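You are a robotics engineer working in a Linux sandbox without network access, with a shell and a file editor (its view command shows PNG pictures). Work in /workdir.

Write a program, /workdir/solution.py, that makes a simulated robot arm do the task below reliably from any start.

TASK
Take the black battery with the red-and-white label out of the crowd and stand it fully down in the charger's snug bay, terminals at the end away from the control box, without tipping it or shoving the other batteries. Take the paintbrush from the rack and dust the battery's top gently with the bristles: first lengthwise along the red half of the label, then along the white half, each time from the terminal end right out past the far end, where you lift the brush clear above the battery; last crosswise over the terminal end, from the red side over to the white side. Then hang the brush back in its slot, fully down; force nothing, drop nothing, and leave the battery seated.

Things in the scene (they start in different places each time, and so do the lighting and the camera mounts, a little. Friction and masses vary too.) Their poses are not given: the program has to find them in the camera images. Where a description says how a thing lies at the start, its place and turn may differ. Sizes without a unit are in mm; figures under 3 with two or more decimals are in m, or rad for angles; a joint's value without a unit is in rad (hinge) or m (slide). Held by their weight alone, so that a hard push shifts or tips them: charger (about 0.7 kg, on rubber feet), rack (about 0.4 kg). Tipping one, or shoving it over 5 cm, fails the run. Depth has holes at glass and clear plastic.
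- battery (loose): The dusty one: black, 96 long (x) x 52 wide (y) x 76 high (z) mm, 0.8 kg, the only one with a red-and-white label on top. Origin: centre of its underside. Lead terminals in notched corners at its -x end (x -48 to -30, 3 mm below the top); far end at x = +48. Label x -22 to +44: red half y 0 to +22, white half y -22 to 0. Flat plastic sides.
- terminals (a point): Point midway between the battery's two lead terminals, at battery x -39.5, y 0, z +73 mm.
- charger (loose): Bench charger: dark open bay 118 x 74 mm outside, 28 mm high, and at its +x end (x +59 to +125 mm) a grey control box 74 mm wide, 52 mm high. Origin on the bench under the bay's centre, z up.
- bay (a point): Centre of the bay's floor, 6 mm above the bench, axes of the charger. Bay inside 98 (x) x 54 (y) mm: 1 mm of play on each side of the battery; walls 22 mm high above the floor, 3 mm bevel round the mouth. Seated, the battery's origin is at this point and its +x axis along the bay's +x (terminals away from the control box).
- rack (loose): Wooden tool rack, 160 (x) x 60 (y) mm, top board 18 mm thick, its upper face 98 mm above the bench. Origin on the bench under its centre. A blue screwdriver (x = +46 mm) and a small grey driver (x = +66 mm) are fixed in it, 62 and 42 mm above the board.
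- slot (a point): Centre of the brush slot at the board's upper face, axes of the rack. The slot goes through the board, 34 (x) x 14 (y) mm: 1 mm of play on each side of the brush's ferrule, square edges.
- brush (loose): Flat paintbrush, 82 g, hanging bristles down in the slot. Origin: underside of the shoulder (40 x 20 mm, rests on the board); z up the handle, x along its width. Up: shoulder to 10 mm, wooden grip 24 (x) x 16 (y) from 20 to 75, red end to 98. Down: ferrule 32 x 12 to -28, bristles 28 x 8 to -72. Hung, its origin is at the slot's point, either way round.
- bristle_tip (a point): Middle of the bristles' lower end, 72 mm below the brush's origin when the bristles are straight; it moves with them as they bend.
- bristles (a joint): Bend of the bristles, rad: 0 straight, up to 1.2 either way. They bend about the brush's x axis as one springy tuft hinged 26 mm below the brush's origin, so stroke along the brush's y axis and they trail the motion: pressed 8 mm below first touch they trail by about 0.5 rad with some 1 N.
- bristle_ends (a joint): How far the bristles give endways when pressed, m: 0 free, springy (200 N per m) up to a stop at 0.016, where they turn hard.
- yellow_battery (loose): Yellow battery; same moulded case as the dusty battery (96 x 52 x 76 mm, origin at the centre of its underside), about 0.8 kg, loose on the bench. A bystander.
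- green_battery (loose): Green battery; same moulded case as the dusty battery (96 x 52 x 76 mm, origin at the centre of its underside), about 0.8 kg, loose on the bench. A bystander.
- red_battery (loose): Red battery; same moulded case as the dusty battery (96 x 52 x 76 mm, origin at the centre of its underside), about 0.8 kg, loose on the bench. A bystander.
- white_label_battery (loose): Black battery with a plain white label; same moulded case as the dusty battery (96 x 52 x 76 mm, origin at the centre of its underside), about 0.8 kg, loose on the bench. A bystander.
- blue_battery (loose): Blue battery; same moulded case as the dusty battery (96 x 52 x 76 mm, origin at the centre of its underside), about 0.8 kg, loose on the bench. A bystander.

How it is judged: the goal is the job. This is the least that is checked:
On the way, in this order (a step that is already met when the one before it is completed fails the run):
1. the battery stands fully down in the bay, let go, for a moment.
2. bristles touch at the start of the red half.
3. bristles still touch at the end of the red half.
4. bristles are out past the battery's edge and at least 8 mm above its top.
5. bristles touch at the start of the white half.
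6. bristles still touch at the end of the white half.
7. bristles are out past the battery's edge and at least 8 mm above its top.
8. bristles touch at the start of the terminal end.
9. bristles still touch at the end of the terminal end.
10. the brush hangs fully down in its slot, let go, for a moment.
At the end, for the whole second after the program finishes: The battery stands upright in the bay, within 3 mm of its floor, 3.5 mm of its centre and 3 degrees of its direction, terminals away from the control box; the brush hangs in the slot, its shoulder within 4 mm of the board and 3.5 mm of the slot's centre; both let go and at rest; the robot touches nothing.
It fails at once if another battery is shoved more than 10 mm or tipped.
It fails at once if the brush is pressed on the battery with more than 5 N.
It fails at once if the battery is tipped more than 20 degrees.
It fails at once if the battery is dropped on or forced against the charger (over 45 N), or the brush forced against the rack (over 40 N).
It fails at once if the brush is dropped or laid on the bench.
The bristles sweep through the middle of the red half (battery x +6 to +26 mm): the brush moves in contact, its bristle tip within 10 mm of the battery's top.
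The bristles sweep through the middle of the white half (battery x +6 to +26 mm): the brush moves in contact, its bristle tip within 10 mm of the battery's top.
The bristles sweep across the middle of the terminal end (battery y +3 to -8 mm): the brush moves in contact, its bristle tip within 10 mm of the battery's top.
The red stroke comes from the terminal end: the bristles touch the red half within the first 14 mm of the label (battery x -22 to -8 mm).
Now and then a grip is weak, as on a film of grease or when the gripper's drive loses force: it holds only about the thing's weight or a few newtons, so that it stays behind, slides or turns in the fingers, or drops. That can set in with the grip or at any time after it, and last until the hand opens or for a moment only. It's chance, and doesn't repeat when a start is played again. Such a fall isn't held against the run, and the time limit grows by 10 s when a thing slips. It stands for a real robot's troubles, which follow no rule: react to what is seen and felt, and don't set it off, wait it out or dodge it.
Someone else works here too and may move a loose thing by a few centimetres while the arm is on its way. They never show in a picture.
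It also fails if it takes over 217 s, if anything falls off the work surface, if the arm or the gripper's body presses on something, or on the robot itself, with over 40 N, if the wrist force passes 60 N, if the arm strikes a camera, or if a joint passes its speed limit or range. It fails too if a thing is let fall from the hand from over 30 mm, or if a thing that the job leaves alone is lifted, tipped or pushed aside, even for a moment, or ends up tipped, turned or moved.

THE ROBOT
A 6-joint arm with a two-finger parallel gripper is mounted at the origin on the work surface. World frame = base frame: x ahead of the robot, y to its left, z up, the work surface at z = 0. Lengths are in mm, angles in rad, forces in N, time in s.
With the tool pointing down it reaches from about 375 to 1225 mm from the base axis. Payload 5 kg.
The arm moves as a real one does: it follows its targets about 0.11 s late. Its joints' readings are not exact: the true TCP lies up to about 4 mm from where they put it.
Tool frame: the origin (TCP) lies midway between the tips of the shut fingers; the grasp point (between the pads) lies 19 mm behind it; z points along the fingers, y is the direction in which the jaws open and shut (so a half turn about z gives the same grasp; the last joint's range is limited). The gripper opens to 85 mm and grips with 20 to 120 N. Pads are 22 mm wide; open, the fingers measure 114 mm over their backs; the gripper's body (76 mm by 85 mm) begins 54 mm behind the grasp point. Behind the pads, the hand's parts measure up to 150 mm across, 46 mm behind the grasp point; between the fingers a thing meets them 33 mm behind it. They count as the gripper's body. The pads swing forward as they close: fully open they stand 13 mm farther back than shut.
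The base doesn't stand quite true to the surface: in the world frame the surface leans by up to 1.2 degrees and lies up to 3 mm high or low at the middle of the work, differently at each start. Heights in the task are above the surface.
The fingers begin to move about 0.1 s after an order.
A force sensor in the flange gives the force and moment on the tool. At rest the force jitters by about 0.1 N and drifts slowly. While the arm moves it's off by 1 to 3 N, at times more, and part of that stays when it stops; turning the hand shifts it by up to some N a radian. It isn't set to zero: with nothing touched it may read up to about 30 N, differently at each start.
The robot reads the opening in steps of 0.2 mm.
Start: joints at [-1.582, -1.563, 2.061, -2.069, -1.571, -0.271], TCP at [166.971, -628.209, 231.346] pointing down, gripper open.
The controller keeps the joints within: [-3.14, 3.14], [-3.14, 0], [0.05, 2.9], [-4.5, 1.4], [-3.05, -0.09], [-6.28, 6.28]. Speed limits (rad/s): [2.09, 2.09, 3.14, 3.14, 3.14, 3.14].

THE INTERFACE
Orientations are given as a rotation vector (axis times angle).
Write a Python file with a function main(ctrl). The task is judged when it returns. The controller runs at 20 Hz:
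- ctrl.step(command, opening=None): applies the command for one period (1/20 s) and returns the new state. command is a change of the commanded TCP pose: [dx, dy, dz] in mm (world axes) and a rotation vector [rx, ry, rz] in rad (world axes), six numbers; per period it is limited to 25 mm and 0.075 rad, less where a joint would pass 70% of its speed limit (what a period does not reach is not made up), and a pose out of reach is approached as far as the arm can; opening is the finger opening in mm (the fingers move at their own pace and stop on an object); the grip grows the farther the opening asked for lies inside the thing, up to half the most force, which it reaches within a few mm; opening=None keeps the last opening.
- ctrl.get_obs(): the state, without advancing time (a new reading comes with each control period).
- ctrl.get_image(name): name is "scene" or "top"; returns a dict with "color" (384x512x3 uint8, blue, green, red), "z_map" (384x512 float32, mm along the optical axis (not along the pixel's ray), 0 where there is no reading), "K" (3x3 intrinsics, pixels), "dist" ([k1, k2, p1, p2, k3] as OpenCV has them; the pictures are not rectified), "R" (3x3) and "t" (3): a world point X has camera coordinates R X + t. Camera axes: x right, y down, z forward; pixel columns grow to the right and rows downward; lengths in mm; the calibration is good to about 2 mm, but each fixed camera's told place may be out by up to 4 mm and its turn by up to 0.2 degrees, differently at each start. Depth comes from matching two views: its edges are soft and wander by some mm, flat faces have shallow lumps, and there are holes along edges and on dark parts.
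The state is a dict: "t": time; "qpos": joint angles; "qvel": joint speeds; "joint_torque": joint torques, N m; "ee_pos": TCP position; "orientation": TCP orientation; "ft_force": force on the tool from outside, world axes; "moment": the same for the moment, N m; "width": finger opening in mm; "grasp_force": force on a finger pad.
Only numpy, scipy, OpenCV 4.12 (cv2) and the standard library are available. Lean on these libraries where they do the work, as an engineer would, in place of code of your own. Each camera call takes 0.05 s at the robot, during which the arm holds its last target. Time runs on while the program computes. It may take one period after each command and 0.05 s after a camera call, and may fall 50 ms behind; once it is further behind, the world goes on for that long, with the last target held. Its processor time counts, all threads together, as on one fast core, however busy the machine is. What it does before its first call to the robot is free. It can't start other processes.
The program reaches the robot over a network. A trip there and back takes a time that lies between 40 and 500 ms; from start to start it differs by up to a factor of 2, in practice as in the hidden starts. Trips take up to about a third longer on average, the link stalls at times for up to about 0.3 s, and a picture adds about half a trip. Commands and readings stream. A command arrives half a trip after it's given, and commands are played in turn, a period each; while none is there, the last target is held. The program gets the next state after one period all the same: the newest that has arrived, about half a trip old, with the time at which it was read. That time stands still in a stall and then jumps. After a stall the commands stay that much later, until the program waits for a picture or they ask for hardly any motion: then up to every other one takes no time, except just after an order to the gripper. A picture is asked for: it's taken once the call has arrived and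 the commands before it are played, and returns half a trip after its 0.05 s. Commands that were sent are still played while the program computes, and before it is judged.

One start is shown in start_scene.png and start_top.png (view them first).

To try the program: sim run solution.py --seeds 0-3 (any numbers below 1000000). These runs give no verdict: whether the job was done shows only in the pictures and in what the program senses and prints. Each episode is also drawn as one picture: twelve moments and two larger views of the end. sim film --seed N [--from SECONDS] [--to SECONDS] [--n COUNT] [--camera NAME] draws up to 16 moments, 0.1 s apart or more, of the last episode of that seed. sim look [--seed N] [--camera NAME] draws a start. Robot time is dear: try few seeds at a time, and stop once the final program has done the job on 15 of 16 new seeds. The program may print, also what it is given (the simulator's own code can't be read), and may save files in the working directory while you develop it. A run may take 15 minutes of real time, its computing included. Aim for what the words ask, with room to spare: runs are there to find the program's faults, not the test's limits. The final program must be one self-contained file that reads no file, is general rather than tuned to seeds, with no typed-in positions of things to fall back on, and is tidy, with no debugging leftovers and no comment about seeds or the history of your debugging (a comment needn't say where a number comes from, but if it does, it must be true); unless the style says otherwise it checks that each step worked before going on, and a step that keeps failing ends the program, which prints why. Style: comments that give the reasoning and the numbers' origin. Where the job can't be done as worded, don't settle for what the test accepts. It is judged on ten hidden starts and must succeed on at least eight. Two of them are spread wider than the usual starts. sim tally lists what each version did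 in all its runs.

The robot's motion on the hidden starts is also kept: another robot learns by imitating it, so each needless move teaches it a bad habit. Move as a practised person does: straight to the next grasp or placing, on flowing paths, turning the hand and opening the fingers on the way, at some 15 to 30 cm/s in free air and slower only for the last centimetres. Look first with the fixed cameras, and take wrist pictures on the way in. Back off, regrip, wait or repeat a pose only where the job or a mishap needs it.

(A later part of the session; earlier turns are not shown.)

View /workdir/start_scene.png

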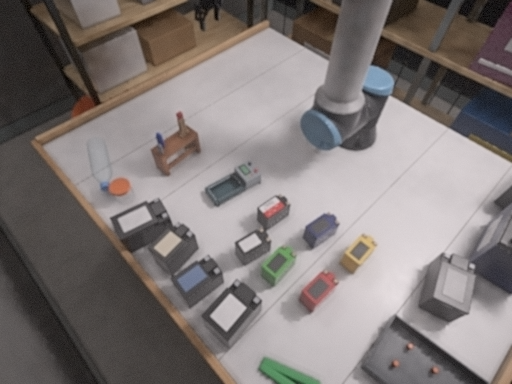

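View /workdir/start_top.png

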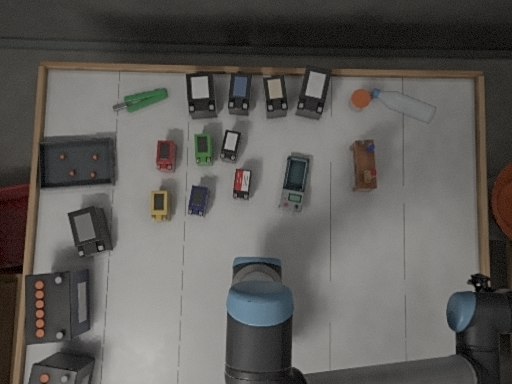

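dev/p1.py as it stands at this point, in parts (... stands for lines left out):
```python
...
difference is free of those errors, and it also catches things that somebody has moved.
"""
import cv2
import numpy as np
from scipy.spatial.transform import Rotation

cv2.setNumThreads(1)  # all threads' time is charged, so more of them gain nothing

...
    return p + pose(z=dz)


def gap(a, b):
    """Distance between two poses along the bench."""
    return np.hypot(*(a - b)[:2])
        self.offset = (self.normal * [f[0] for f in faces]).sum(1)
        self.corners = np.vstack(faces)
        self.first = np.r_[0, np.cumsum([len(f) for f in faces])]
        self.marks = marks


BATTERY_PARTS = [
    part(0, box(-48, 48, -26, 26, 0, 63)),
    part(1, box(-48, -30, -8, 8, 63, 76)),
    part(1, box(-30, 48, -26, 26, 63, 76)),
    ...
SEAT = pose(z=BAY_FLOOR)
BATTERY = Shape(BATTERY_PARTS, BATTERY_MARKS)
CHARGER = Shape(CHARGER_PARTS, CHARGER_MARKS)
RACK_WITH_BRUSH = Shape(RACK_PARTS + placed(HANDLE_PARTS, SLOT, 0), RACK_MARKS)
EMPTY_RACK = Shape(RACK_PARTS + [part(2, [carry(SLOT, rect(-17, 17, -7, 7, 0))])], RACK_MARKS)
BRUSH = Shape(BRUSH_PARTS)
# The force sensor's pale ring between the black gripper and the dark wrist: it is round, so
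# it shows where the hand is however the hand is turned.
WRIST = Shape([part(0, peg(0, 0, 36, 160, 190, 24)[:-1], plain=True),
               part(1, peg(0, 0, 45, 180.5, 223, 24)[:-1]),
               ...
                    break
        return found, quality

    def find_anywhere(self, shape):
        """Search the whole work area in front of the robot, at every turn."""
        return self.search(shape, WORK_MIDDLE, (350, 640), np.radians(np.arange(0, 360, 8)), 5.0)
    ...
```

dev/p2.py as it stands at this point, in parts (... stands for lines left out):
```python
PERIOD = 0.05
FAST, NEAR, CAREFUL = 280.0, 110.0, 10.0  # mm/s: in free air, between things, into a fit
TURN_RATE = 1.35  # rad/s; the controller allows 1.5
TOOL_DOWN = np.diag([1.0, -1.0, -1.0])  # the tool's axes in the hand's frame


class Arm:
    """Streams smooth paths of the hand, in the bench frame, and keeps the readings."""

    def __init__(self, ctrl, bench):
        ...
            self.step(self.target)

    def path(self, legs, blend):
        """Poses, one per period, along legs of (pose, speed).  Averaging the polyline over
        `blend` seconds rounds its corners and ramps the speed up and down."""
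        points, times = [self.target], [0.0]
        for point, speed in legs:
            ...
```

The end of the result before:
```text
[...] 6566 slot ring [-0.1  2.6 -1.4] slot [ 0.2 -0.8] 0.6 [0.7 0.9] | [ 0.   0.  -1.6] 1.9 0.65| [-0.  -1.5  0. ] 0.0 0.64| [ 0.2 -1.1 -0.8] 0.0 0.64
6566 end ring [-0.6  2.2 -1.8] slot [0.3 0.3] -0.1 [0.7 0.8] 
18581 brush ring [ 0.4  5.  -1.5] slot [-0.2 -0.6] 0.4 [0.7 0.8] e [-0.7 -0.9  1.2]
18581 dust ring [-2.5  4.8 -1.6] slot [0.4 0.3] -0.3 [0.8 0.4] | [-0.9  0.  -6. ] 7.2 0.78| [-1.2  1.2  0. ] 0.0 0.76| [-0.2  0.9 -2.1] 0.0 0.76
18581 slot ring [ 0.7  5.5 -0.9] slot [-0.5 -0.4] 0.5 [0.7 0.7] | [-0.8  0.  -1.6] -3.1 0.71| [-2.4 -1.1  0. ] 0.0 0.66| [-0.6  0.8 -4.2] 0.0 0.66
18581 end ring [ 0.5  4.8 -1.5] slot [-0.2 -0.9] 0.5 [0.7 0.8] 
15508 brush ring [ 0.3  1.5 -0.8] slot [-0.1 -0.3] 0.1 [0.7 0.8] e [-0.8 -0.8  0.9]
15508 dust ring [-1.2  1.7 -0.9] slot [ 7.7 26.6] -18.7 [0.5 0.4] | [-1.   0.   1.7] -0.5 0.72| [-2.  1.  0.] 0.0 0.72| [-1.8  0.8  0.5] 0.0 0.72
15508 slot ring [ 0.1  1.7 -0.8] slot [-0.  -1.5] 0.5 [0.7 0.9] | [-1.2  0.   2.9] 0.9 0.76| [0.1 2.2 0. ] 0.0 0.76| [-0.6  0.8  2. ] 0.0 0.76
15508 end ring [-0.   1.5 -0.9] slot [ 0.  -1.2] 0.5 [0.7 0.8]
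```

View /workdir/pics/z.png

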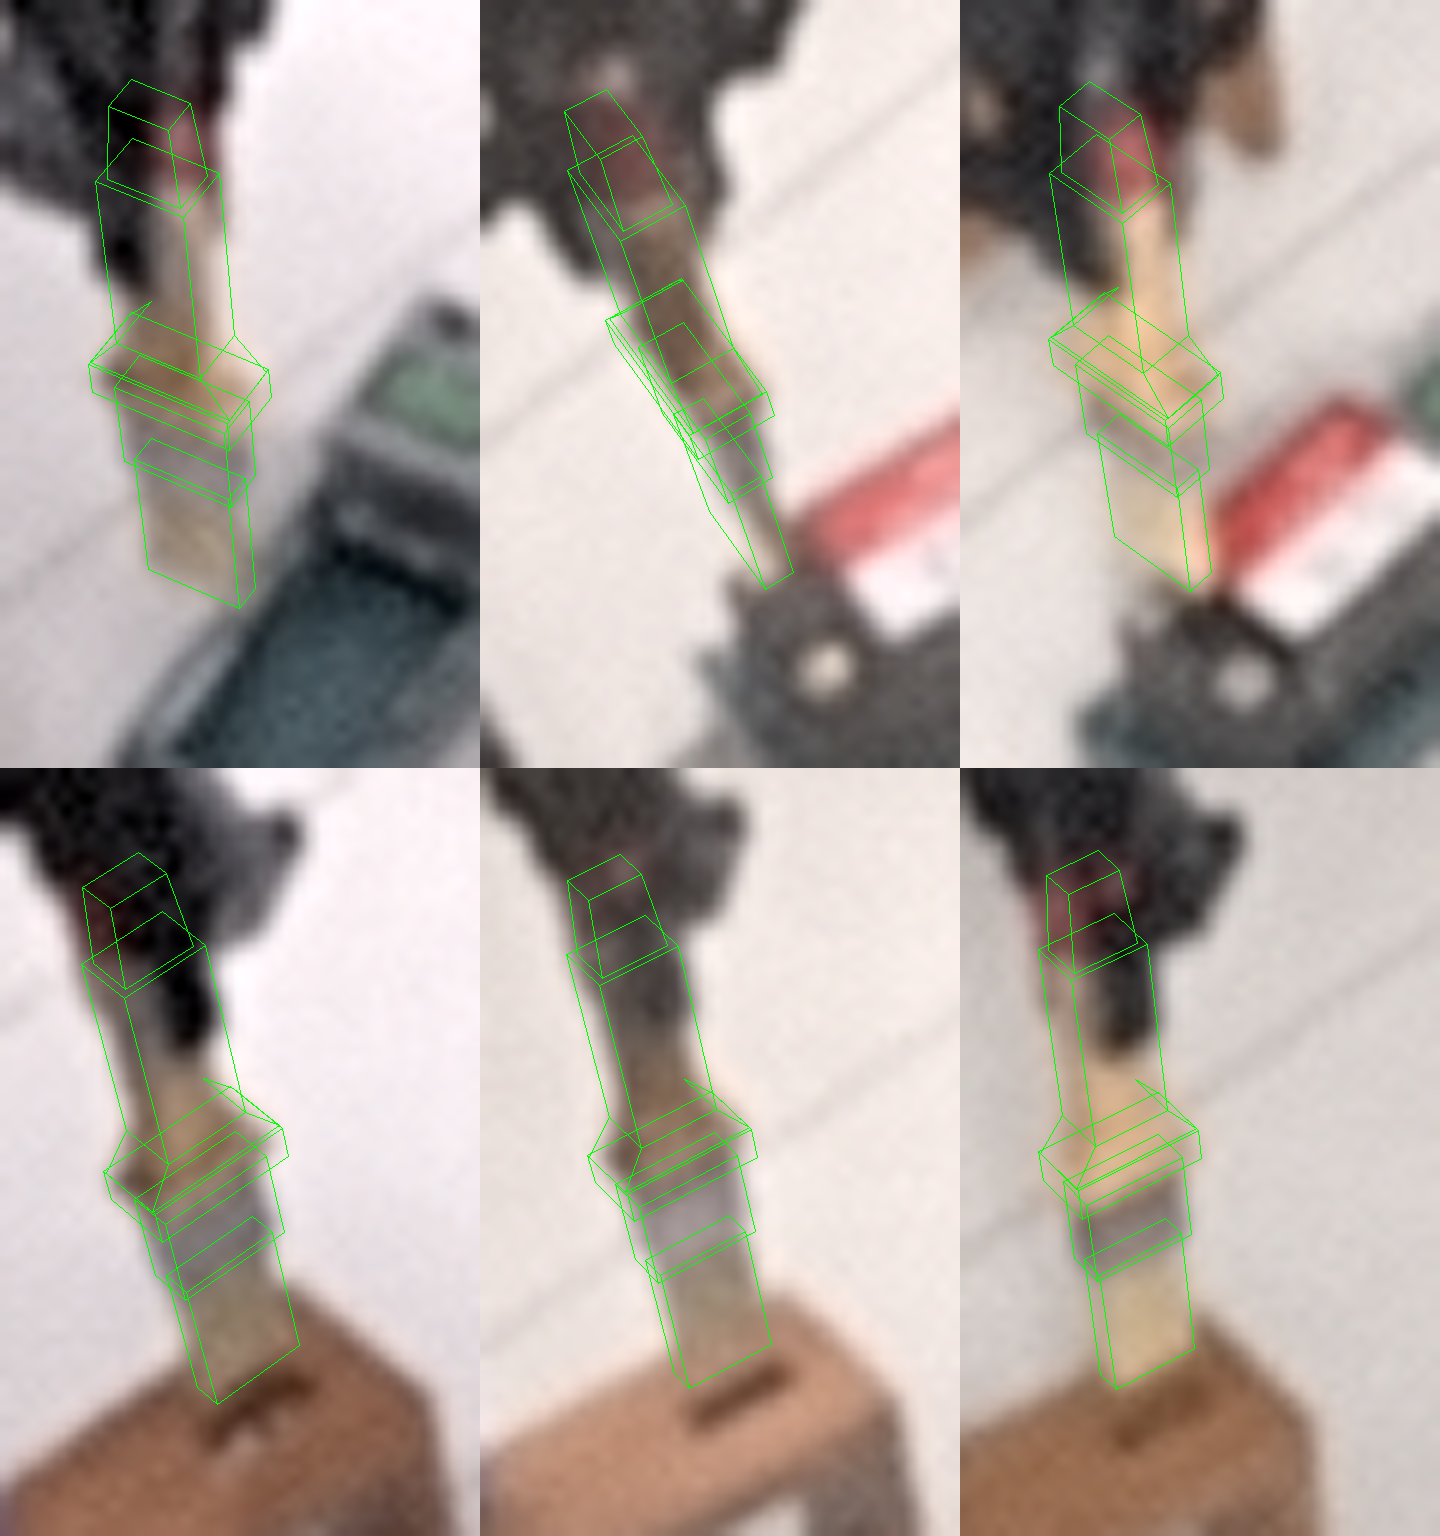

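```bash
cd /workdir; python3 - <<'E'
s=open('dev/p1.py').read()
s=s.replace("import numpy as np\n","import numpy as np\nfrom scipy.spatial import ConvexHull\n",1)
s=s.replace('''def gap(a, b):''','''def turned_near(p, yaw, period=2 * np.pi):
    """The pose p turned by whole periods so that its yaw is nearest the given one."""
    return p + pose(yaw=yaw + wrap(p[YAW] - yaw, period) - p[YAW])


def gap(a, b):''')
s=s.replace('''        self.marks = marks
''','''        self.marks = marks
        # Spots halfway between each face's middle and its corners, to be checked for depth.
        self.spots = np.vstack([(f + f.mean(0)) / 2 for f in faces])
        self.spot_normal = np.repeat(self.normal, np.diff(self.first), axis=0)
''')
a=s.index("    def find_anywhere")
s=s[:a]+'''    def best_by_depth(self, shape, poses):
        """Of many poses, the one that puts most of the shape's spots on a seen surface."""
        matrices = Rotation.from_euler("ZYX", poses[:, 3:]).as_matrix().transpose(0, 2, 1)
        spots = shape.spots @ matrices + poses[:, None, :3]
        facing = ((self.eye - spots) * (shape.spot_normal @ matrices)).sum(-1) > 0
        u, v = np.clip(np.round(self.project(spots)).astype(int), 0, self.size - 1).T
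        seen = self.depth[v, u].T
        beyond = seen - (spots @ self.R[2] + self.t[2])
        votes = np.exp(-(beyond / 8) ** 2) - (beyond > 16)  # seeing through it counts against
        return int((votes * (facing & (seen > 0) & (self.ignore[v, u].T == 0))).sum(1).argmax())

    def find_anywhere(self, shape, base=0.0):
        """Search the whole work area in front of the robot, at every turn."""
        return self.search(shape, pose(*WORK_MIDDLE[:2], base), (350, 640),
                           np.radians(np.arange(0, 360, 8)), 5.0)

    def find_near(self, shape, last, reach=70.0):
        """Search as far round the last pose as somebody may have moved the thing, and fit."""
        yaws = last[YAW] + np.radians(np.arange(-30, 31, 3))
        rough, score = self.search(shape, last, reach, yaws)
        return self.fit(shape, rough)[0], score
'''
open('dev/p1.py','w').write(s)
E
cat > dev/p2.py <<'E'


# --------------------------------------------------------------------------- motion

PERIOD = 0.05
FAST, BRISK, NEAR = 280.0, 190.0, 120.0  # mm/s: in free air, straight up or down, between things
SLIDE, FEEL = 25.0, 8.0  # mm/s: inside a fit, and where a touch may come
TURN_RATE = 1.35  # rad/s; the controller allows 1.5
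TOOL_DOWN = np.diag([1.0, -1.0, -1.0])  # the tool's axes in the hand's frame
GRASP_POINT = 19.0  # above the TCP
FIRM = 45.0  # N: a sound grip reads about 60


class Arm:
    """Streams smooth paths of the hand, in the bench frame, and keeps the readings."""

    def __init__(self, ctrl, bench):
        self.ctrl, self.bench = ctrl, bench
        self.poses, self.forces, self.moments = [], [], []
        self.read(ctrl.get_obs())
        self.target, self.opening = self.poses[-1], 85.0
        self.gripped = None  # width of the thing in the fingers
        self.faltered = False  # whether the present grip has been weak at any time

    def read(self, state):
        self.state = state
        tool = Rotation.from_rotvec(state["orientation"]).as_matrix()
        self.poses.append(compose(invert(self.bench), pose_of(state["ee_pos"], tool @ TOOL_DOWN)))
        self.forces.append(state["ft_force"])
        self.moments.append(state["moment"] * 1000)  # N mm

    def step(self, target):
        old, new = compose(self.bench, self.target), compose(self.bench, target)
        turn = Rotation.from_matrix(axes(new) @ axes(old).T).as_rotvec()
        self.read(self.ctrl.step(np.r_[new[:3] - old[:3], turn], self.opening))
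        self.target = target.copy()

    def hold(self, seconds):
        for _ in range(round(seconds / PERIOD)):
            self.step(self.target)

    def load_at_rest(self):
        """Force and moment in the hand's frame, once the readings have caught up."""
        for _ in range(40):
            self.step(self.target)
            if len(self.poses) > 6 and np.ptp(self.poses[-6:], axis=0)[:3].max() < 0.1 \
                    and abs(self.poses[-1] - self.target)[:3].max() < 1:
                break
        frame = axes(self.target)
        return np.mean(self.forces[-5:], axis=0) @ frame, np.mean(self.moments[-5:], axis=0) @ frame

    def path(self, legs, blend):
        """Poses, one per period, along legs of (pose, speed).  Averaging the polyline over
        `blend` seconds rounds its corners and ramps the speed up and down."""
        points, times = [self.target], [0.0]
        for point, speed in legs:
            point = turned_near(point, points[-1][YAW])
            change = point - points[-1]
            times.append(times[-1] + max(np.linalg.norm(change[:3]) / speed,
                                         np.linalg.norm(change[3:]) / TURN_RATE, 1e-3))
            points.append(point)
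        kernel = np.hanning(round(blend / PERIOD) + 2)[1:-1]
        clock = PERIOD * np.arange(2 - len(kernel), times[-1] / PERIOD + len(kernel))
        return np.stack([np.convolve(np.interp(clock, times, c), kernel / kernel.sum(), "valid")
                         for c in np.transpose(points)], 1)

    def move(self, legs, blend=0.45, watch=None):
        """Follow the legs.  If watch() turns false, brake along the path and return False."""
        path = self.path(legs, blend)
        for i, target in enumerate(path):
            self.step(target)
            if watch and not watch():
                for ahead in (0.8, 1.4, 1.8, 2.0):
                    self.step(np.array([np.interp(i + ahead, range(len(path)), c) for c in path.T]))
                return False
        return True

    def holding(self):
        """The fingers are ordered 6 mm inside the thing, so they close further if it is gone."""
        return self.gripped is not None and abs(self.state["width"] - self.gripped) < 3

    def secure(self):
        sound = self.holding() and self.state["grasp_force"] > FIRM
        self.faltered |= not sound
        return sound

    def grip(self, width):
        """Close firmly on a thing of this width; a grip that stays feeble is taken anew."""
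        for _ in range(3):
            self.opening, self.gripped, feeble = width - 6, width, 0
            for _ in range(50):
                self.step(self.target)
                if self.secure():
                    self.faltered = False
                    return True
                feeble += self.state["grasp_force"] > 1
                if feeble > 8 or self.state["width"] < width - 4:
                    break
            missed = not self.holding()
            self.release(width + 10)
            self.hold(0.8)  # the longest round trip, so that the readings show the open hand
            if missed:
                break
        return False

    def release(self, opening):
        """Orders are played in turn, so a move given after this one starts with the hand open."""
        self.opening, self.gripped = opening, None
        self.hold(0.15)

    def lower(self, goal, fit, first_touch, clear, lead):
        """Lower the held thing into a fit, until it touches; returns the hand's height then.

        The arm is so stiff (about 70 N/mm) and the readings so late that no force could be
        stopped in time.  So the grip is first eased until the thing slides in the fingers
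        at a harmless force, and wherever it may touch (at the mouth, from the height
        first_touch to clear, and on the floor at goal) the orders keep within `lead` of the
        last height that was read to be free.
        """
        def at(height):
            return raised(goal, height - goal[Z])

        legs = [(at(first_touch + 30), BRISK), (at(first_touch + 14), NEAR),
                (at(first_touch + 3), 50), (at(clear), FEEL), (raised(goal, 2), SLIDE),
                (raised(goal, -5), FEEL)]
        path = list(self.path([leg for leg in legs if leg[0][Z] < self.target[Z]], 0.35))
        # A grip that has gone weak already yields, and would drop the thing if eased.
        weak = 2 * fit.light_grip < self.state["grasp_force"] < FIRM
        free, idle = list(np.array(self.forces[-5:])[:, Z]), 0
        while idle < 40:
            if not weak and self.target[Z] < first_touch + 22:
                self.opening = max(self.opening, fit.light_opening)
            weak = weak and self.state["grasp_force"] < FIRM
            height = self.poses[-1][Z]
            lowest = min(height, first_touch if height > clear else goal[Z] + 1.5) - lead
            if not weak and self.state["grasp_force"] > 1.6 * fit.light_grip:
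                lowest = max(lowest, first_touch)
                self.opening += 0.05 * (idle % 15 == 14)  # still too tight after a round trip
            moving = bool(path) and path[0][Z] >= lowest
            self.step(path.pop(0) if moving else self.target)
            idle = 0 if moving else idle + 1

            height, push = self.poses[-1][Z], self.forces[-1][Z] - np.median(free[-5:])
            if height > first_touch + 3:
                limit = 8.0  # the sensor is off by up to 3 N while the arm moves fast
            else:
                limit = fit.weak_touch if weak else fit.touch if height > clear else fit.seated
            if push > limit:
                return height
            if height > first_touch:
                free.append(self.forces[-1][Z])
            if not path and height < self.target[Z] + 0.2:
                break
        return None


class Fit:
    """How a thing is lowered into its place.  Forces in N."""

    def __init__(self, width, pad_stiffness, light_grip, touch, weak_touch, seated):
        self.light_grip, self.light_opening = light_grip, width - light_grip / pad_stiffness
        self.touch, self.weak_touch, self.seated = touch, weak_touch, seated


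# Measured: the grip grows by 78 N per mm ordered inside the battery and 45 inside the brush's
# handle, and a thing slides at about twice the grip.  The light grips thus bear twice the
# battery's weight and ten times the brush's, yet give way well below the 45 and 40 N allowed.
IN_BAY = Fit(BATTERY_WIDTH, 78.0, light_grip=8.0, touch=3.5, weak_touch=3.5, seated=11.0)
IN_SLOT = Fit(HANDLE_THICKNESS, 45.0, light_grip=4.0, touch=2.5, weak_touch=1.3, seated=4.0)


# ------------------------------------------------------------------------------ job

ATTEMPTS = 4
# The hand in the thing's frame.  The pads are well on it, and it can still slide up by
# 10 mm or more before it meets the palm, 52 mm above the TCP.
BATTERY_GRASP, BRUSH_GRASP = pose(z=38.0), pose(z=56.0)
BATTERY_SAG = 0.7  # measured: how far the arm gives under the battery's weight
HEADROOM = 16.0  # kept above whatever is passed over
INNER_REACH = 440.0  # paths keep this far from the base; the arm's limit is 375

PRESS = 8.5  # below first touch: about 1 N, and far from both losing touch and the 5 N limit
STROKE_SPEED = 85.0
DRAG = 50.0  # N mm; measured: the trailing bristles give about 150, noise about 15
# Strokes in the battery's frame: (name, direction, place across it, landing, the edge it leaves).
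STROKES = (("red half", 0.0, 11.0, -34.0, 48.0),
           ("white half", 0.0, -11.0, -34.0, 48.0),
           ("terminal end", -np.pi / 2, -37.0, -22.0, 26.0))
TRAIL = 24.0  # the most the tip lags behind the handle: 46 mm of tuft bent by 0.55 rad
# Offsets (along, across the slot) tried if the ferrule lands on the slot's edge: steps of
# less than the 2 mm of play, across first, since gripping may have rocked the rack that way.
SLOT_SEARCH = ((0, 1.3), (0, -1.3), (1.5, 0), (-1.5, 0), (1.5, 1.3), (-1.5, 1.3),
               (-1.5, -1.3), (1.5, -1.3), (0, -2.7), (0, 2.7), (3, 0), (-3, 0))


class Job:
    """Things' poses are kept as the scene camera sees them; adding `shift` gives the arm's."""

    def __init__(self, ctrl):
        self.ctrl = ctrl
        # The top camera has the clearest view, but only until the arm is over the work.
        top = Camera(ctrl.get_image("top"), softness=0.5)
        self.camera = Camera(ctrl.get_image("scene"), softness=0.9)
        # Each camera's bench height is out by more than the bench is (3 mm), so halve it.
        self.arm = Arm(ctrl, bench_frame((top.plane + self.camera.plane) / 2 * [1, 1, 0.5]))

        found, offsets = [], []
        for name, shape in (("battery", BATTERY), ("charger", CHARGER), ("rack", RACK_WITH_BRUSH)):
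            from_top = top.search(shape, *self.about(top.find_anywhere(shape)[0]))[0]
            seen, score = self.camera.find_near(shape, from_top, reach=24)
            if score < 0.55:
                seen, score = self.camera.find_near(shape, self.camera.find_anywhere(shape)[0], 24)
            if score < 0.55:
                raise Failure(f"the {name} is not to be seen")
            found.append(seen)
            offsets.append(from_top - seen)
        self.battery, self.charger, self.rack = found
        offset = pose(*np.median(offsets, axis=0)[:2])
        self.shift = offset / 2  # until the hand is seen, trust the two cameras alike
        self.hand_seen = False

        # Whatever stands about, apart from the battery and the rack, which are known better.
        points = top.cloud(40, 130) - offset[:3]
        points = points[np.hypot(points[:, 0], points[:, 1]) > 330]
        for where, half_size in ((self.battery, (58, 36)), (self.rack, (105, 55))):
            points = points[(abs(carry(invert(where), points)[:, :2]) > half_size).any(1)]
        self.clutter = points
        self.brush_in_rack = True
        self.held = None  # pose of the held thing in the hand's frame
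        self.brush_taken = None  # the hand's pose, and the rack's, when the brush was gripped

    @staticmethod
    def about(rough):
        return rough, 12, rough[YAW] + np.radians(np.arange(-9, 10, 3))

    # ---- seeing

    def look(self):
        """Take a picture, update `shift` from the wrist's ring, and return the hand as seen."""
        self.arm.hold(0.15)  # the arm follows 0.11 s late
        camera = self.camera
        camera.load(self.ctrl.get_image("scene"))
        self.arm.read(self.ctrl.get_obs())
        expected = self.arm.target - self.shift
        hand, quality = camera.fit(WRIST, expected, (X, Y, Z), depth_weight=5)
        if quality > 0.4 and abs(hand - expected).max() < (6 if self.hand_seen else 18):
            # The height is taken only once: a constant error cancels between a grasp and
            # the placing that follows, whereas a changing one does not.
            known = 2 if self.hand_seen else 3
            self.shift[:known] = (self.arm.target - hand)[:known]
            self.hand_seen = True
        else:
            hand = expected

        # The hand is left out of the other fits: palm, body, and the fingers' linkages.
        half = self.arm.state["width"] / 2
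        camera.blank_out(carry(hand, np.vstack(peg(0, 0, 40, 125, 250))))
        camera.blank_out(carry(hand, np.vstack(box(-22, 22, -40, 40, 60, 90)
                                               + [disc(0, 0, 38, 125)])))
        for side in (-1, 1):
            behind_battery = self.arm.gripped == BATTERY_WIDTH \
                and side * carry(invert(hand), camera.eye)[Y] < 0
            outline = np.vstack([rect(-12, 12, half - 1, half + 12, 40 if behind_battery else 2),
                                 rect(-15, 15, half - 3, half + 30, 55),
                                 rect(-17, 17, 0, half + 30, 100)])
            camera.blank_out(carry(hand, outline * [1, side, 1]))
        return hand

    def refind(self, name, shape, last, moved=2.5):
        """A thing's pose in the latest picture; the earlier one, from a clearer view, stands
        unless the thing has moved."""
        found, score = self.camera.find_near(shape, last)
        if score < 0.45:
            raise Failure(f"the {name} is no longer to be seen")
        still = gap(found, last) < moved and abs(wrap(found[YAW] - last[YAW])) < np.radians(2)
        return last if still else found

    def measure_held(self, shape, hand, tolerance):
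        """The held thing's pose in the hand as seen, and whether it has slipped by more than
        tolerance (mm, rad).  Flat pads let it only slide along them and turn between them."""
        pivot = pose(z=GRASP_POINT)
        options = [compose(pivot + pose(pitch=turn), compose(invert(pivot), self.held) - pose(z=slide))
                   for turn in np.radians(np.arange(-48, 49, 6)) for slide in range(-8, 41, 4)]
        best = self.camera.best_by_depth(shape, np.array([compose(hand, p) for p in options]))
        starts = [self.held]
        if abs(options[best] - self.held)[:3].max() > 5:
            starts.append(options[best])
        fits = [self.camera.fit(shape, start, (X, Z, PITCH), hand, depth_weight=5) for start in starts]
        # The known pose gives way only to a clearly better one.
        seen = fits[-1][0] if fits[-1][1] > fits[0][1] + 0.02 else fits[0][0]
        change = abs(seen - self.held)
        return seen, change[Z] > tolerance[0] or change[PITCH] > tolerance[1]

    # ---- getting about

    def route(self, goal, hang=0.0, radius=60.0):
        """Legs to goal like a string drawn taut over whatever stands within radius of the
        straight line.  hang is how far the load reaches below the TCP."""
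        start = self.arm.target
        goal = turned_near(goal, start[YAW])
        if abs(goal[YAW]) > 1.5 * np.pi:  # the last joint ends at a full turn
            goal[YAW] -= 2 * np.pi * np.sign(goal[YAW])
        along = np.linspace(0, 1, max(int(gap(start, goal) / 15), 8))
        line = start + along[:, None] * (goal - start)
        reach = np.hypot(line[:, X], line[:, Y])
        line[:, :2] *= np.maximum(1, min(INNER_REACH, reach[0], reach[-1]) / reach)[:, None]

        tops = [(x, y, SLOT[Z]) for x in range(-80, 81, 20) for y in (-30, 30)]
        tops += [(46, -10, 162), (66, 15, 142)]  # the two screwdrivers
        if self.brush_in_rack:
            tops.append((SLOT[X], 0, SLOT[Z] + BRUSH_TOP))
        things = [self.clutter, carry(self.rack, tops), carry(self.charger, rect(59, 125, -37, 37, 59))]
        if self.arm.gripped != BATTERY_WIDTH:
            things.append(carry(self.battery, [(x, y, BATTERY_HEIGHT) for x in range(-48, 49, 24)
                                               for y in (-26, 26)]))
        things = np.vstack(things) + self.shift[:3]
        near = np.hypot(line[:, :1] - things[:, 0], line[:, 1:2] - things[:, 1]) < radius
        need = np.where(near, things[:, 2], 0).max(1) + HEADROOM + hang
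        need[[0, -1]] = np.maximum(need[[0, -1]], line[[0, -1], Z])
        hull = ConvexHull(np.c_[np.r_[along, 0, 1], np.r_[need, -1000, -1000]]).vertices
        upper = np.sort(hull[hull < len(along)])
        line[:, Z] = np.interp(along, along[upper], need[upper])
        return [(line[0], BRISK), *[(p, FAST) for p in line[1:]], (goal, BRISK)]

    def hand_for(self, where):
        """The hand's pose that brings the held thing to a place the camera has seen."""
        return compose(where + self.shift, invert(self.held))

    # ---- the battery

    def locate_battery(self, disturbed):
        """Find the battery in the latest picture; after a fall it may be anywhere, or lean."""
        found, score = self.camera.find_near(BATTERY, self.battery)
        if score < 0.6:  # the battery with the white label scores up to 0.5
            rough, score = max((self.camera.find_anywhere(BATTERY, base)
                                for base in (0, 16, BAY_RIM, BATTERY_HEIGHT)), key=lambda f: f[1])
            found, disturbed = self.camera.find_near(BATTERY, rough, reach=15)[0], True
        if score < 0.6:
            return False
        if disturbed:
            free = self.camera.fit(BATTERY, found, range(6), depth_weight=5)[0]
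            level = abs(free[PITCH:]).max() < np.radians(4)
            if level and abs(free[Z] - BAY_FLOOR / 2) < 8:
                found[Z] = BAY_FLOOR if gap(free, self.charger) < 10 else 0.0
                found = self.camera.fit(BATTERY, found * [1, 1, 1, 1, 0, 0])[0]
            else:
                found = free
        self.battery = found
        return True

    def battery_seated(self):
        """By the latest pose; the bay's walls leave no place between seated and far off."""
        error = compose(invert(compose(self.charger, SEAT)), self.battery)
        return abs(error[:3]).max() < 5 and abs(error[3:]).max() < np.radians(4)

    def reach_battery(self, disturbed):
        """Bring the hand to just above the battery and find it from there."""
        for attempt in range(3):
            if attempt or not disturbed:  # after a mishap, first look from where the hand is
                # Stopping a little short keeps the hand out of the camera's line of sight.
                away = self.battery[:2] - self.camera.eye[:2]
                hover = compose(self.battery, BATTERY_GRASP) * [1, 1, 1, 1, 0, 0] + self.shift
                hover += pose(*20 * away / np.linalg.norm(away), 80 + 40 * (attempt == 2))
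                self.arm.opening = BATTERY_WIDTH + 16
                self.arm.move(self.route(turned_near(hover, self.arm.target[YAW], np.pi)))
            self.look()
            if self.locate_battery(disturbed) and (
                    self.battery_seated() or gap(self.battery + self.shift, self.arm.target) < 90):
                return
        raise Failure("the battery is not to be seen standing upright")

    def grasp_battery(self):
        arm = self.arm
        # A finger is 14.5 mm thick; it goes down the middle of the narrower gap.
        beside = carry(invert(self.battery), self.clutter[self.clutter[:, 2] > 50])
        beside = abs(beside[(abs(beside[:, 0]) < 20) & (abs(beside[:, 1]) > 32), 1])
        room = np.sort(np.r_[beside, [99] * 3])[2] - BATTERY_WIDTH / 2  # two may be noise
        arm.opening = BATTERY_WIDTH + np.clip(room - 14.5, 6, 16)
        grasp = compose(self.battery, BATTERY_GRASP)
        if abs(wrap(grasp[YAW] - arm.target[YAW])) > np.pi / 2:
            grasp = compose(grasp, pose(yaw=np.pi))
        self.held = compose(invert(grasp), self.battery)
        grasp += self.shift
        above = compose(grasp, pose(z=60))
        if arm.target[Z] < above[Z] - 15:
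            arm.move([(raised(arm.target, above[Z] - arm.target[Z]), NEAR)])
        arm.move([(above, NEAR), (grasp, NEAR)])
        return arm.grip(BATTERY_WIDTH)

    def put_battery_back(self, grasp):
        """Stand a badly held battery where it came from, which also sets it straight."""
        arm = self.arm
        grasp = turned_near(grasp, arm.target[YAW], np.pi)
        above = raised(grasp, min(34, arm.target[Z] - grasp[Z]))
        # It may hang as much as 30 mm lower than it did.
        legs = self.route(above, BATTERY_GRASP[Z] + 25) if gap(grasp, arm.target) > 5 else []
        if arm.move([*legs, (above, BRISK)], watch=arm.holding):
            arm.opening = IN_BAY.light_opening
            arm.hold(0.1)
            arm.move([(grasp, 60)], blend=0.3)
            arm.release(BATTERY_WIDTH + 12)
            arm.move([(raised(grasp, 75), BRISK)])

    def place_battery(self):
        """Carry the gripped battery to the bay and lower it in; True if it felt seated."""
        arm, grasp = self.arm, self.arm.target
        # Cruising over the other batteries it is also in good view against the bench.
        cruise = BATTERY_HEIGHT + HEADROOM + 2
        hover = self.hand_for(raised(self.charger, cruise))
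        lift = [(raised(grasp, 30), BRISK)]  # clear of the bench before it turns
        arrived = arm.move(lift + self.route(hover, BATTERY_GRASP[Z], 65)[1:] if False else
                           self.lifted_route(hover, 40), watch=arm.secure)
        if not arrived and arm.secure():  # it was weak for a moment only
            arrived = arm.move(self.route(raised(hover, 15), BATTERY_GRASP[Z] + 25, 65),
                               watch=arm.secure)
        if arrived:
            hand = self.look()
            seen, slipped = self.measure_held(BATTERY, hand, (6, np.radians(5)))
            arrived = arm.secure() and not slipped
        if not arrived:
            if arm.holding():
                self.put_battery_back(grasp)
            arm.release(BATTERY_WIDTH + 16)
            return False
        self.charger = self.refind("charger", CHARGER, self.charger)

        # Two estimates of where the battery hangs, each good to about 1 mm: the grasp as
        # planned under the ring, and its own outline.  Their errors differ, so average them.
        planned = compose(hand, seen if arm.faltered else self.held)
        if not arm.faltered:
            planned[Z] = arm.target[Z] - self.shift[Z] + self.held[Z] - BATTERY_SAG
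        outline = self.camera.fit(BATTERY, compose(hand, seen) * [1, 1, 0, 0, 0, 0]
                                  + planned * [0, 0, 1, 1, 1, 1])[0]
        hanging = planned + pose(*(outline - planned)[:2]) * (0.5 if gap(outline, planned) < 6 else 0.9)
        self.held = compose(invert(arm.target - self.shift), hanging)
        seat = compose(self.charger, SEAT)
        goal = turned_near(self.hand_for(seat), arm.target[YAW])
        self.battery = seat
        seated = self.insert_battery(goal, doubt=4.0 if arm.faltered else 1.5)
        arm.release(BATTERY_WIDTH + 10)
        if not seated:
            arm.move([(raised(arm.target, 75), BRISK)])
        return seated

    def lifted_route(self, goal, lift, hang=BATTERY_GRASP[Z], radius=65.0):
        legs = self.route(goal, hang, radius)
        floor = min(self.arm.target[Z] + lift, goal[Z])
        return [(raised(p, max(floor - p[Z], 0)), speed) for p, speed in legs]

    def insert_battery(self, goal, doubt):
        """Lower it in; from a touch on the bevel, the moment tells which way to shift."""
        arm = self.arm
        airborne = np.mean(arm.forces[-3:], axis=0)[Z]
        mouth = goal[Z] + BAY_RIM - BAY_FLOOR
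        for _ in range(ATTEMPTS):
            touch = arm.lower(goal, IN_BAY, mouth + doubt, mouth - 3 - doubt, lead=2.5)
            if touch is None or touch < goal[Z] + 6 + doubt:
                return touch is not None
            # The sensor shifts with every long move, so compare with just above the touch.
            pressed = arm.load_at_rest()
            slid = max(touch - arm.target[Z], 0)
            mouth = max(mouth - slid, arm.target[Z])
            arm.move([(raised(arm.target, 2), SLIDE)], blend=0.15)
            lifted = arm.load_at_rest()
            if lifted[0][Z] > airborne + 5:
                return False  # its weight is off the hand: it has slipped from the grip
            force, moment = pressed[0] - lifted[0], pressed[1] - lifted[1]
            nudge = pose()
            if force[Z] > 2:
                lever = 265 - self.held[Z]  # measured: the sensor is 265 mm above the TCP
                contact = np.array([-moment[Y] - lever * force[X],
                                    moment[X] - lever * force[Y]]) / force[Z]
                # A touch along one side can lie anywhere on it, hence the squares.
                edge = np.clip(contact / [48, 26], -1, 1)
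                nudge[:2] = -edge * abs(edge) / np.linalg.norm(edge ** 2) * 1.7
            goal = turned_near(compose(goal, nudge + pose(z=-slid / 2)), goal[YAW])
            arm.move([(raised(goal, arm.target[Z] - goal[Z]), SLIDE)], blend=0.15)
        raise Failure("the battery keeps catching on the bay's mouth")

    def seat_battery(self):
        """Ends over the brush, with a picture in which the battery is seated."""
        for attempt in range(ATTEMPTS + 1):
            self.reach_battery(disturbed=attempt > 0)
            if not self.battery_seated():
                if not self.grasp_battery():
                    self.arm.move([(raised(self.arm.target, 75), BRISK)])
                    continue
                if not self.place_battery():
                    continue
            self.reach_brush()
            # Somebody may have moved the charger, and the battery with it.
            self.charger = self.refind("charger", LOADED_CHARGER, self.charger)
            self.battery = compose(self.charger, SEAT)
            if not self.locate_battery(disturbed=True) or self.battery_seated():
                return  # it was felt to seat, so being hidden by the arm is no objection
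        raise Failure("the battery could not be seated in the bay")

    # ---- the brush

    def reach_brush(self):
        hover = compose(compose(self.rack, SLOT), pose(z=BRUSH_TOP + HEADROOM + 2)) + self.shift
        legs = self.route(turned_near(hover, self.arm.target[YAW], np.pi))
        self.arm.move(legs)
        self.look()

    def brush_in_slot(self):
        """The brush's pose if the latest picture shows it in the slot, else None."""
        self.rack = self.refind("rack", RACK_WITH_BRUSH, self.rack, moved=1.0)
        hung = compose(self.rack, SLOT)
        handle = self.camera.search(HANDLE, hung, 9, [hung[YAW]])[1]
        return hung if handle > 0.4 else None

    def take_brush(self):
        """From above the rack, with a fresh picture."""
        arm = self.arm
        for attempt in range(ATTEMPTS):
            if attempt:
                self.reach_brush()
            hung = self.brush_in_slot()
            if hung is None:
                raise Failure("the brush is not in the rack")
            hung = turned_near(hung, arm.target[YAW], np.pi)
            grasp = compose(hung, BRUSH_GRASP) + self.shift
            arm.opening = HANDLE_THICKNESS + 20
            arm.move([(raised(grasp, 54), NEAR), (grasp, NEAR)])
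            if arm.grip(HANDLE_THICKNESS):
                self.held, self.brush_in_rack = invert(BRUSH_GRASP), False
                self.brush_taken = grasp, self.rack
                return
        raise Failure("the brush cannot be gripped")

    def stroke_poses(self, stroke, yaw, press):
        """The stroke's frame (x along it, origin on the battery's top), and a function that
        gives the hand's pose for the straight bristles' tip at (distance along, height)."""
        _, direction, across, _, _ = stroke
        frame = compose(compose(self.battery, pose(z=BATTERY_HEIGHT, yaw=direction)), pose(y=across))
        # The bristles bend along the brush's y axis, either way.
        turn = turned_near(pose(yaw=frame[YAW] + np.pi / 2), yaw, np.pi)[YAW] - frame[YAW]

        def hand(along, height):
            return turned_near(self.hand_for(compose(
                frame, pose(along, 0, height + BRISTLE_REACH, turn))), frame[YAW] + turn)
        return frame, hand

    def stroke_yaw(self, stroke):
        """Lengthwise strokes turn the hand back toward the middle of its range; the cross
        stroke has it turned as for the rack again."""
        rack_yaw = self.brush_taken[0][YAW]
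        return rack_yaw if stroke[1] else rack_yaw - np.copysign(np.pi / 2, rack_yaw)

    def stroke_start(self, stroke):
        return self.stroke_poses(stroke, self.stroke_yaw(stroke), 0)[1](stroke[3] - 8, 20)

    def sweep(self, strokes, press):
        """All the strokes as one flowing path; True if the grip held throughout."""
        legs = []
        for stroke in strokes:
            _, _, _, landing, edge = stroke
            _, hand = self.stroke_poses(stroke, self.stroke_yaw(stroke), press)
            # Landing on a slant makes the bristles trail instead of being stubbed.
            legs += [(hand(landing - 8, 20), FAST), (hand(landing - 4, 4), NEAR),
                     (hand(landing + press, -press), 60), (hand(edge + TRAIL, -press), STROKE_SPEED),
                     (hand(edge + TRAIL + 10, 24), NEAR)]
        return legs

    def stroke_felt(self, stroke, since):
        """Whether the bristles dragged all along the stroke, by the readings from `since` on."""
        _, _, _, landing, edge = stroke
        frame, hand = self.stroke_poses(stroke, self.stroke_yaw(stroke), 0)
        poses, origin = np.array(self.arm.poses[since:]), hand(0, 0)
        along, across, height = ((poses - origin)[:, :3] @ axes(frame)).T
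        # The sensor's zero shifts as the hand turns, so take it at this stroke's own turn.
        facing = abs(wrap(poses[:, YAW] - origin[YAW])) < 0.1
        drag = np.array(self.arm.moments[since:]) @ axes(frame)[:, Y]
        free = facing & (height > 4)
        on_line = facing & (height < 0) & (abs(across) < 4)
        halves = [on_line & (along > a) & (along < b)
                  for a, b in ((landing + 12, 12), (12, edge + 4))]
        felt = [np.median(drag[half]) - np.median(drag[free]) if half.any() and free.any() else 0
                for half in halves]
        print("drag", stroke[0], np.round(felt))
        return min(felt) > DRAG

    def check_brush(self, hand):
        """Whether the brush is still held as it was; if it has slipped, note how it now sits."""
        if not self.arm.holding():
            return False
        tolerance = (4, np.radians(8)) if self.arm.faltered else (8, np.radians(12))
        seen, slipped = self.measure_held(BRUSH, hand, tolerance)
        if slipped:
            if abs(seen[PITCH]) < tolerance[1]:  # so slight a turn is within the fit's noise
                seen = self.camera.fit(BRUSH, self.held + pose(z=seen[Z] - self.held[Z]), (Z,), hand, 5)[0]
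            self.held = seen
        return not slipped

    def over_slot(self):
        """The hand's pose for the brush hung, from where it was taken: going back to the
        same joint angles is more exact than any picture."""
        grasp, rack_then = self.brush_taken
        slot = compose(grasp, invert(BRUSH_GRASP)) - self.shift
        slot = compose(compose(self.rack, invert(rack_then)), slot)
        return turned_near(self.hand_for(slot), grasp[YAW])

    def to_rack(self):
        """Legs to where the bristles are just above the slot."""
        hang = BRISTLE_REACH - self.held[Z] + 15 * self.arm.faltered
        hover = raised(self.over_slot(), hang + self.held[Z] + HEADROOM)
        return self.route(hover, hang, 35)

    def insert_brush(self, doubt):
        """Lower the brush into the slot and let go; True if it felt fully down."""
        arm, centre = self.arm, self.over_slot()
        goal, mouth, lead = centre, centre[Z] + FERRULE_LENGTH, 2.0
        arm.move([(raised(goal, arm.target[Z] - goal[Z]), NEAR)]) if gap(goal, arm.target) > 2 else None
        for offset in SLOT_SEARCH:
            touch = arm.lower(goal, IN_SLOT, mouth + doubt, mouth - doubt - 0.4, lead)
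            if touch is None or touch < goal[Z] + FERRULE_LENGTH / 2:
                arm.release(HANDLE_THICKNESS + 20)
                self.brush_in_rack = True
                return True
            # It has slid up in the fingers and rests on the edge, whose height is now known.
            pressed = arm.load_at_rest()[0]
            mouth, doubt, lead = arm.target[Z], 0.0, 0.6
            arm.move([(raised(arm.target, 1.5), SLIDE)], blend=0.15)
            if (pressed - arm.load_at_rest()[0])[Z] > 0.6:  # else it has gone in by itself
                goal = turned_near(compose(centre, pose(*offset)), centre[YAW])
                goal[Z] = mouth - FERRULE_LENGTH
                arm.move([(raised(goal, arm.target[Z] - goal[Z]), SLIDE)], blend=0.15)
            else:
                goal[Z] = min(goal[Z], touch - FERRULE_LENGTH)
            if centre[Z] - goal[Z] > 8:
                break  # any more and the handle would meet the palm
        raise Failure("the brush does not go into its slot")

    def dust(self):
        """Take the brush, make the strokes and hang it up.  After a slip it is hung up and
        taken anew, and the strokes go on from the first one that was not felt."""
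        arm, todo, press = self.arm, list(STROKES), PRESS
        for _ in range(ATTEMPTS):
            self.take_brush()
            since = len(arm.poses)
            hang = BRISTLE_REACH + BRUSH_GRASP[Z]
            sound = arm.move(self.route(self.stroke_start(todo[0]), hang, 35), watch=arm.secure)
            if sound:
                hand = self.look()
                self.battery = self.refind("battery", BATTERY, self.battery, moved=0.0)
                sound = self.check_brush(hand)
            if sound:
                legs = self.sweep(todo, press)
                sound = arm.move(legs, blend=0.3, watch=arm.secure)
            if arm.holding():
                arm.move(self.to_rack(), watch=arm.holding)
            if arm.holding():
                hand = self.look()
                self.rack = self.refind("rack", EMPTY_RACK, self.rack)
                while todo and self.stroke_felt(todo[0], since):
                    todo.pop(0)
                if sound and todo:
                    press += 3
                steady = self.check_brush(hand) and not arm.faltered
            if arm.holding():
                self.insert_brush(doubt=1.0 if steady else 6.0)
            else:
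                arm.release(HANDLE_THICKNESS + 20)
                self.brush_in_rack = True
            self.reach_brush()
            if not todo:
                if self.brush_in_slot() is None:
                    raise Failure("the brush is not in the rack")
                return
        raise Failure(f"the bristles were not felt on the {todo[0][0]}")


def main(ctrl):
    try:
        job = Job(ctrl)
        job.seat_battery()
        job.dust()
        print("Done: the battery is seated and dusted, and the brush is back in its slot.")
    except Failure as reason:
        print(f"Stopped: {reason}.")
E
python3 - <<'E'
s=open('/workdir/dev/p1.py').read()
s=s.replace('''RACK_WITH_BRUSH =''','''LOADED_CHARGER = Shape(CHARGER_PARTS + placed(BATTERY_PARTS, SEAT, 6),
                       CHARGER_MARKS + [(cue, x, y, z + BAY_FLOOR) for cue, x, y, z in BATTERY_MARKS])
RACK_WITH_BRUSH =''')
s=s.replace('''BRUSH = Shape(BRUSH_PARTS)
''','''BRUSH = Shape(BRUSH_PARTS)
HANDLE = Shape(HANDLE_PARTS, [m for z in (30, 45, 60, 75) for m in marks("top", (-5, 0, 5), (0,), z + 6)])
''')
open('/workdir/dev/p1.py','w').write(s)
E
cat > dev/wrap.py <<'E'


_main=main
def _trace(cls,name,show=lambda r:r):
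    f=getattr(cls,name)
    def g(self,*a,**k):
        if name in('place_battery','grasp_battery','insert_battery','take_brush','insert_brush','to_rack','sweep','reach_brush','reach_battery','put_battery_back'):_r.tag=name
        t=_r.get_obs()['t'];r=f(self,*a,**k);s=show(self,a,r)
        if s is not None:print('%.1f-%.1f'%(t,_r.get_obs()['t']),name,s)
        return r
    setattr(cls,name,g)
def main(ctrl):
    global _r
    np.set_printoptions(precision=1,suppress=True);_r=Rec(ctrl);D=lambda p:np.r_[p[:3],np.degrees(wrap(p[3:]))]
    _trace(Job,'__init__',lambda s,a,r:(setattr(_r,'job',s),f'{D(s.battery)[[0,1,3]]} {D(s.charger)[[0,1,3]]} {D(s.rack)[[0,1,3]]}')[1])
    _trace(Job,'look',lambda s,a,r:(s.arm.target-r)[:3])
    _trace(Job,'refind',lambda s,a,r:None if r is a[2] else f'{a[0]} {D(r-a[2])[[0,1,3]]}')
    _trace(Job,'measure_held',lambda s,a,r:f'{D(r[0]-s.held)[[0,2,4]]} {r[1]} faltered {s.arm.faltered}')
    _trace(Job,'locate_battery',lambda s,a,r:f'{r} {D(compose(invert(s.charger),s.battery))}' if a or r else r)
    _trace(Arm,'lower',lambda s,a,r:f'touch {r if r is None else round(r-a[0][2],1)} grip {s.state["grasp_force"]:.1f}')
    _trace(Arm,'move',lambda s,a,r:None if r else f'INTERRUPTED at {s.target[:3]} w {s.state["width"]:.1f} f {s.state["grasp_force"]:.1f}')
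    _trace(Arm,'grip',lambda s,a,r:None if r else r)
    for n in('place_battery','grasp_battery','insert_battery','take_brush','insert_brush','to_rack','sweep','reach_brush','reach_battery','put_battery_back'):_trace(Job,n,lambda s,a,r:None)
    try:_main(_r)
    finally:_r.save()
E
cat dev/p1.py dev/p2.py > solution.py; cat solution.py dev/rec.py dev/wrap.py > dev/w.py; sim run dev/w.py --seeds 1-4
```

```text
seed 1: ran (23.37 s, 0.71 s of it while the program computed)
  peaks (forces smoothed over 0.04 s; joint_speed as a share of its limit): {'wrist_N': 43.96, 'joint_speed': 0.37}
  printed:
    0.0-1.0 __init__ [520.   31.9  -5.6] [ 428.9 -145.1 -167.6] [ 582.  -247.8   -2.8]
    4.1-4.7 look [ 1.2 -2.  -0.9]
    4.7-4.7 locate_battery True [-126.5 -153.3    0.   161.9    0.     0. ]
    9.2-9.7 look [ 0.6 -3.5  1.2]
    9.7-9.9 measure_held [ 4.9 -0.1 -1.6] False faltered False
    9.9-11.8 lower touch 20.4 grip 10.7
    13.3-15.8 lower touch 20.1 grip 11.1
    17.5-17.9 lower touch 21.1 grip 2.4
    19.6-20.1 lower touch 21.9 grip 3.9
    Stopped: the battery keeps catching on the bay's mouth.
    saved 6566
seed 2: ran (37.44 s, 1.39 s of it while the program computed)
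  peaks (forces smoothed over 0.04 s; joint_speed as a share of its limit): {'wrist_N': 25.79, 'joint_speed': 0.5}; upsets: ['battery was moved 19 mm at 3.9 s']
  printed:
    0.0-0.9 __init__ [555.2 115.4  -7.1] [459.2  25.3 168.1] [ 418.8 -433.9  -12.4]
    4.3-4.7 look [ 4.1 -4.4 -0.9]
    4.7-4.8 locate_battery True [ -93.7 -102.6    0.  -175.4    0.     0. ]
    9.3-9.8 look [ 4.  -4.8  0.1]
    9.8-9.9 measure_held [ 2.5 -0.8 -1.4] False faltered False
    10.0-13.1 lower touch 0.2 grip 8.8
    15.6-16.1 look [ 3.7 -4.3  1.4]
    16.2-16.2 locate_battery True [ 0.6 -0.9  6.   0.2  0.   0. ]
    20.3-20.8 look [ 4.3 -4.2 -0.1]
    20.8-20.9 refind battery [-0.1 -0.1 -0.2]
    20.9-21.1 measure_held [-0.3  2.7 -0.6] False faltered False
    30.5-31.1 look [ 3.6 -5.   1.1]
    drag red half [126. 118.]
    drag white half [124. 119.]
    drag terminal end [139. 132.]
    31.2-31.3 measure_held [0.7 4.2 1. ] False faltered False
    31.3-34.6 lower touch -0.1 grip 4.9
    35.5-35.9 look [ 3.7 -4.7  1.2]
    Done: the battery is seated and dusted, and the brush is back in its slot.
    saved 38350
seed 3: ran (36.69 s, 1.46 s of it while the program computed)
  peaks (forces smoothed over 0.04 s; joint_speed as a share of its limit): {'wrist_N': 30.7, 'joint_speed': 0.59}; upsets: ['battery was moved 25 mm at 3.8 s']
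  printed:
    0.0-0.9 __init__ [563.1 218.3  -4.5] [ 498.9 -125.8 -177.5] [ 423.8 -326.1   -9.5]
    4.6-5.1 look [ 2.5 -1.5  0.7]
    5.1-5.1 locate_battery True [ -67.8 -362.9    0.   173.     0.     0. ]
    9.6-10.1 look [ 0.3 -3.3  0.6]
    10.1-10.2 measure_held [ 3.3  0.6 -2.4] False faltered False
    10.3-13.6 lower touch -0.6 grip 12.5
    15.4-16.0 look [-0.2 -1.9  0.9]
    16.0-16.1 locate_battery True [ 0.3  0.6  6.  -0.3  0.   0. ]
    19.5-20.0 look [ 1.3 -1.4  1.1]
    20.0-20.0 refind battery [0.1 0.  0.1]
    20.0-20.2 measure_held [-1.9 -1.8 -0.8] False faltered False
    28.8-29.3 look [-0.2 -1.9  0.7]
    drag red half [152. 152.]
    drag white half [155. 146.]
    drag terminal end [220. 204.]
    29.3-29.5 measure_held [0.1 1.  0.4] False faltered False
    29.5-33.8 lower touch -0.1 grip 6.8
    34.7-35.2 look [-0.1 -1.8  0.6]
    Done: the battery is seated and dusted, and the brush is back in its slot.
    saved 15508
seed 4: ran (69.63 s, 3.62 s of it while the program computed)
  peaks (forces smoothed over 0.04 s; joint_speed as a share of its limit): {'wrist_N': 21.51, 'joint_speed': 0.58}
  printed:
    0.0-0.8 __init__ [578.7 306.    2.8] [649.2 -87.7 167.8] [ 501.4 -340.6   -8.6]
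    4.9-5.5 look [ 3.9 -2.6 -0.1]
    5.5-5.5 locate_battery True [ 152.3 -370.     0.  -164.7    0.     0. ]
    10.0-10.5 look [ 0.1 -4.1  2.6]
    10.5-10.7 measure_held [ 5.7  0.2 -1.2] False faltered False
    10.8-13.5 lower touch 19.7 grip 12.6
    15.0-16.8 lower touch 1.4 grip 8.9
    18.8-19.3 look [-0.3 -4.2  1.9]
    19.4-19.5 locate_battery True [ 2.1 -0.2  6.   0.2  0.   0. ]
    23.1-23.5 look [ 2.5 -4.4  1.4]
    23.5-23.6 refind battery [ 0.1 -0.1 -0. ]
    23.6-23.7 measure_held [ -8.  -12.8  -1.8] True faltered False
    25.4-25.8 look [-0.5 -4.6  1.4]
    drag red half [0 0]
    25.9-26.0 measure_held [-1.6  2.1 -2.9] False faltered False
    26.0-29.8 lower touch -3.3 grip 6.1
    30.7-31.1 look [-0.5 -5.   1.2]
    34.7-35.2 look [ 2.7 -4.3  1.5]
    35.2-35.3 refind battery [ 0.1 -0.1  0. ]
    35.3-35.5 measure_held [ -9.6 -15.   -1.9] True faltered False
    37.2-37.7 look [-0.3 -4.9  1.6]
    drag red half [0 0]
    37.9-38.0 measure_held [-1.9 -2.3 -3.2] False faltered False
    38.0-41.9 lower touch 4.4 grip 4.4
    42.8-43.2 look [-0.8 -4.5  1.5]
    46.8-47.3 look [ 2.5 -4.4  1.5]
    47.3-47.3 refind battery [-0.1 -0.  -0. ]
    47.3-47.5 measure_held [ -8.3 -12.   -2. ] True faltered False
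    49.2-49.6 look [-0.5 -5.   1.3]
    drag red half [0 0]
    49.7-49.9 measure_held [-2.3  3.  -2.8] False faltered False
    49.9-53.8 lower touch -4.0 grip 4.7
    54.7-55.1 look [-1.  -4.3  1.3]
    58.7-59.2 look [ 2.6 -4.3  1.6]
    59.2-59.4 refind battery [ 0.1  0.  -0. ]
    59.4-59.5 measure_held [ -7.6 -14.9  -2.5] True faltered False
    61.1-61.5 look [-0.4 -4.9  1.2]
    drag red half [0 0]
    61.6-61.8 measure_held [-2.9 10.4 -2.3] True faltered False
    61.8-66.8 lower touch -1.7 grip 4.3
    67.7-68.2 look [-0.8 -4.6  1.3]
    Stopped: the bristles were not felt on the red half.
    saved 18581
seed 1 drawn, picture: /workdir/pics/film_24_1.png
seed 2 drawn, picture: /workdir/pics/film_24_2.png
seed 3 drawn, picture: /workdir/pics/film_24_3.png
seed 4 drawn, picture: /workdir/pics/film_24_4.png
4 run
```

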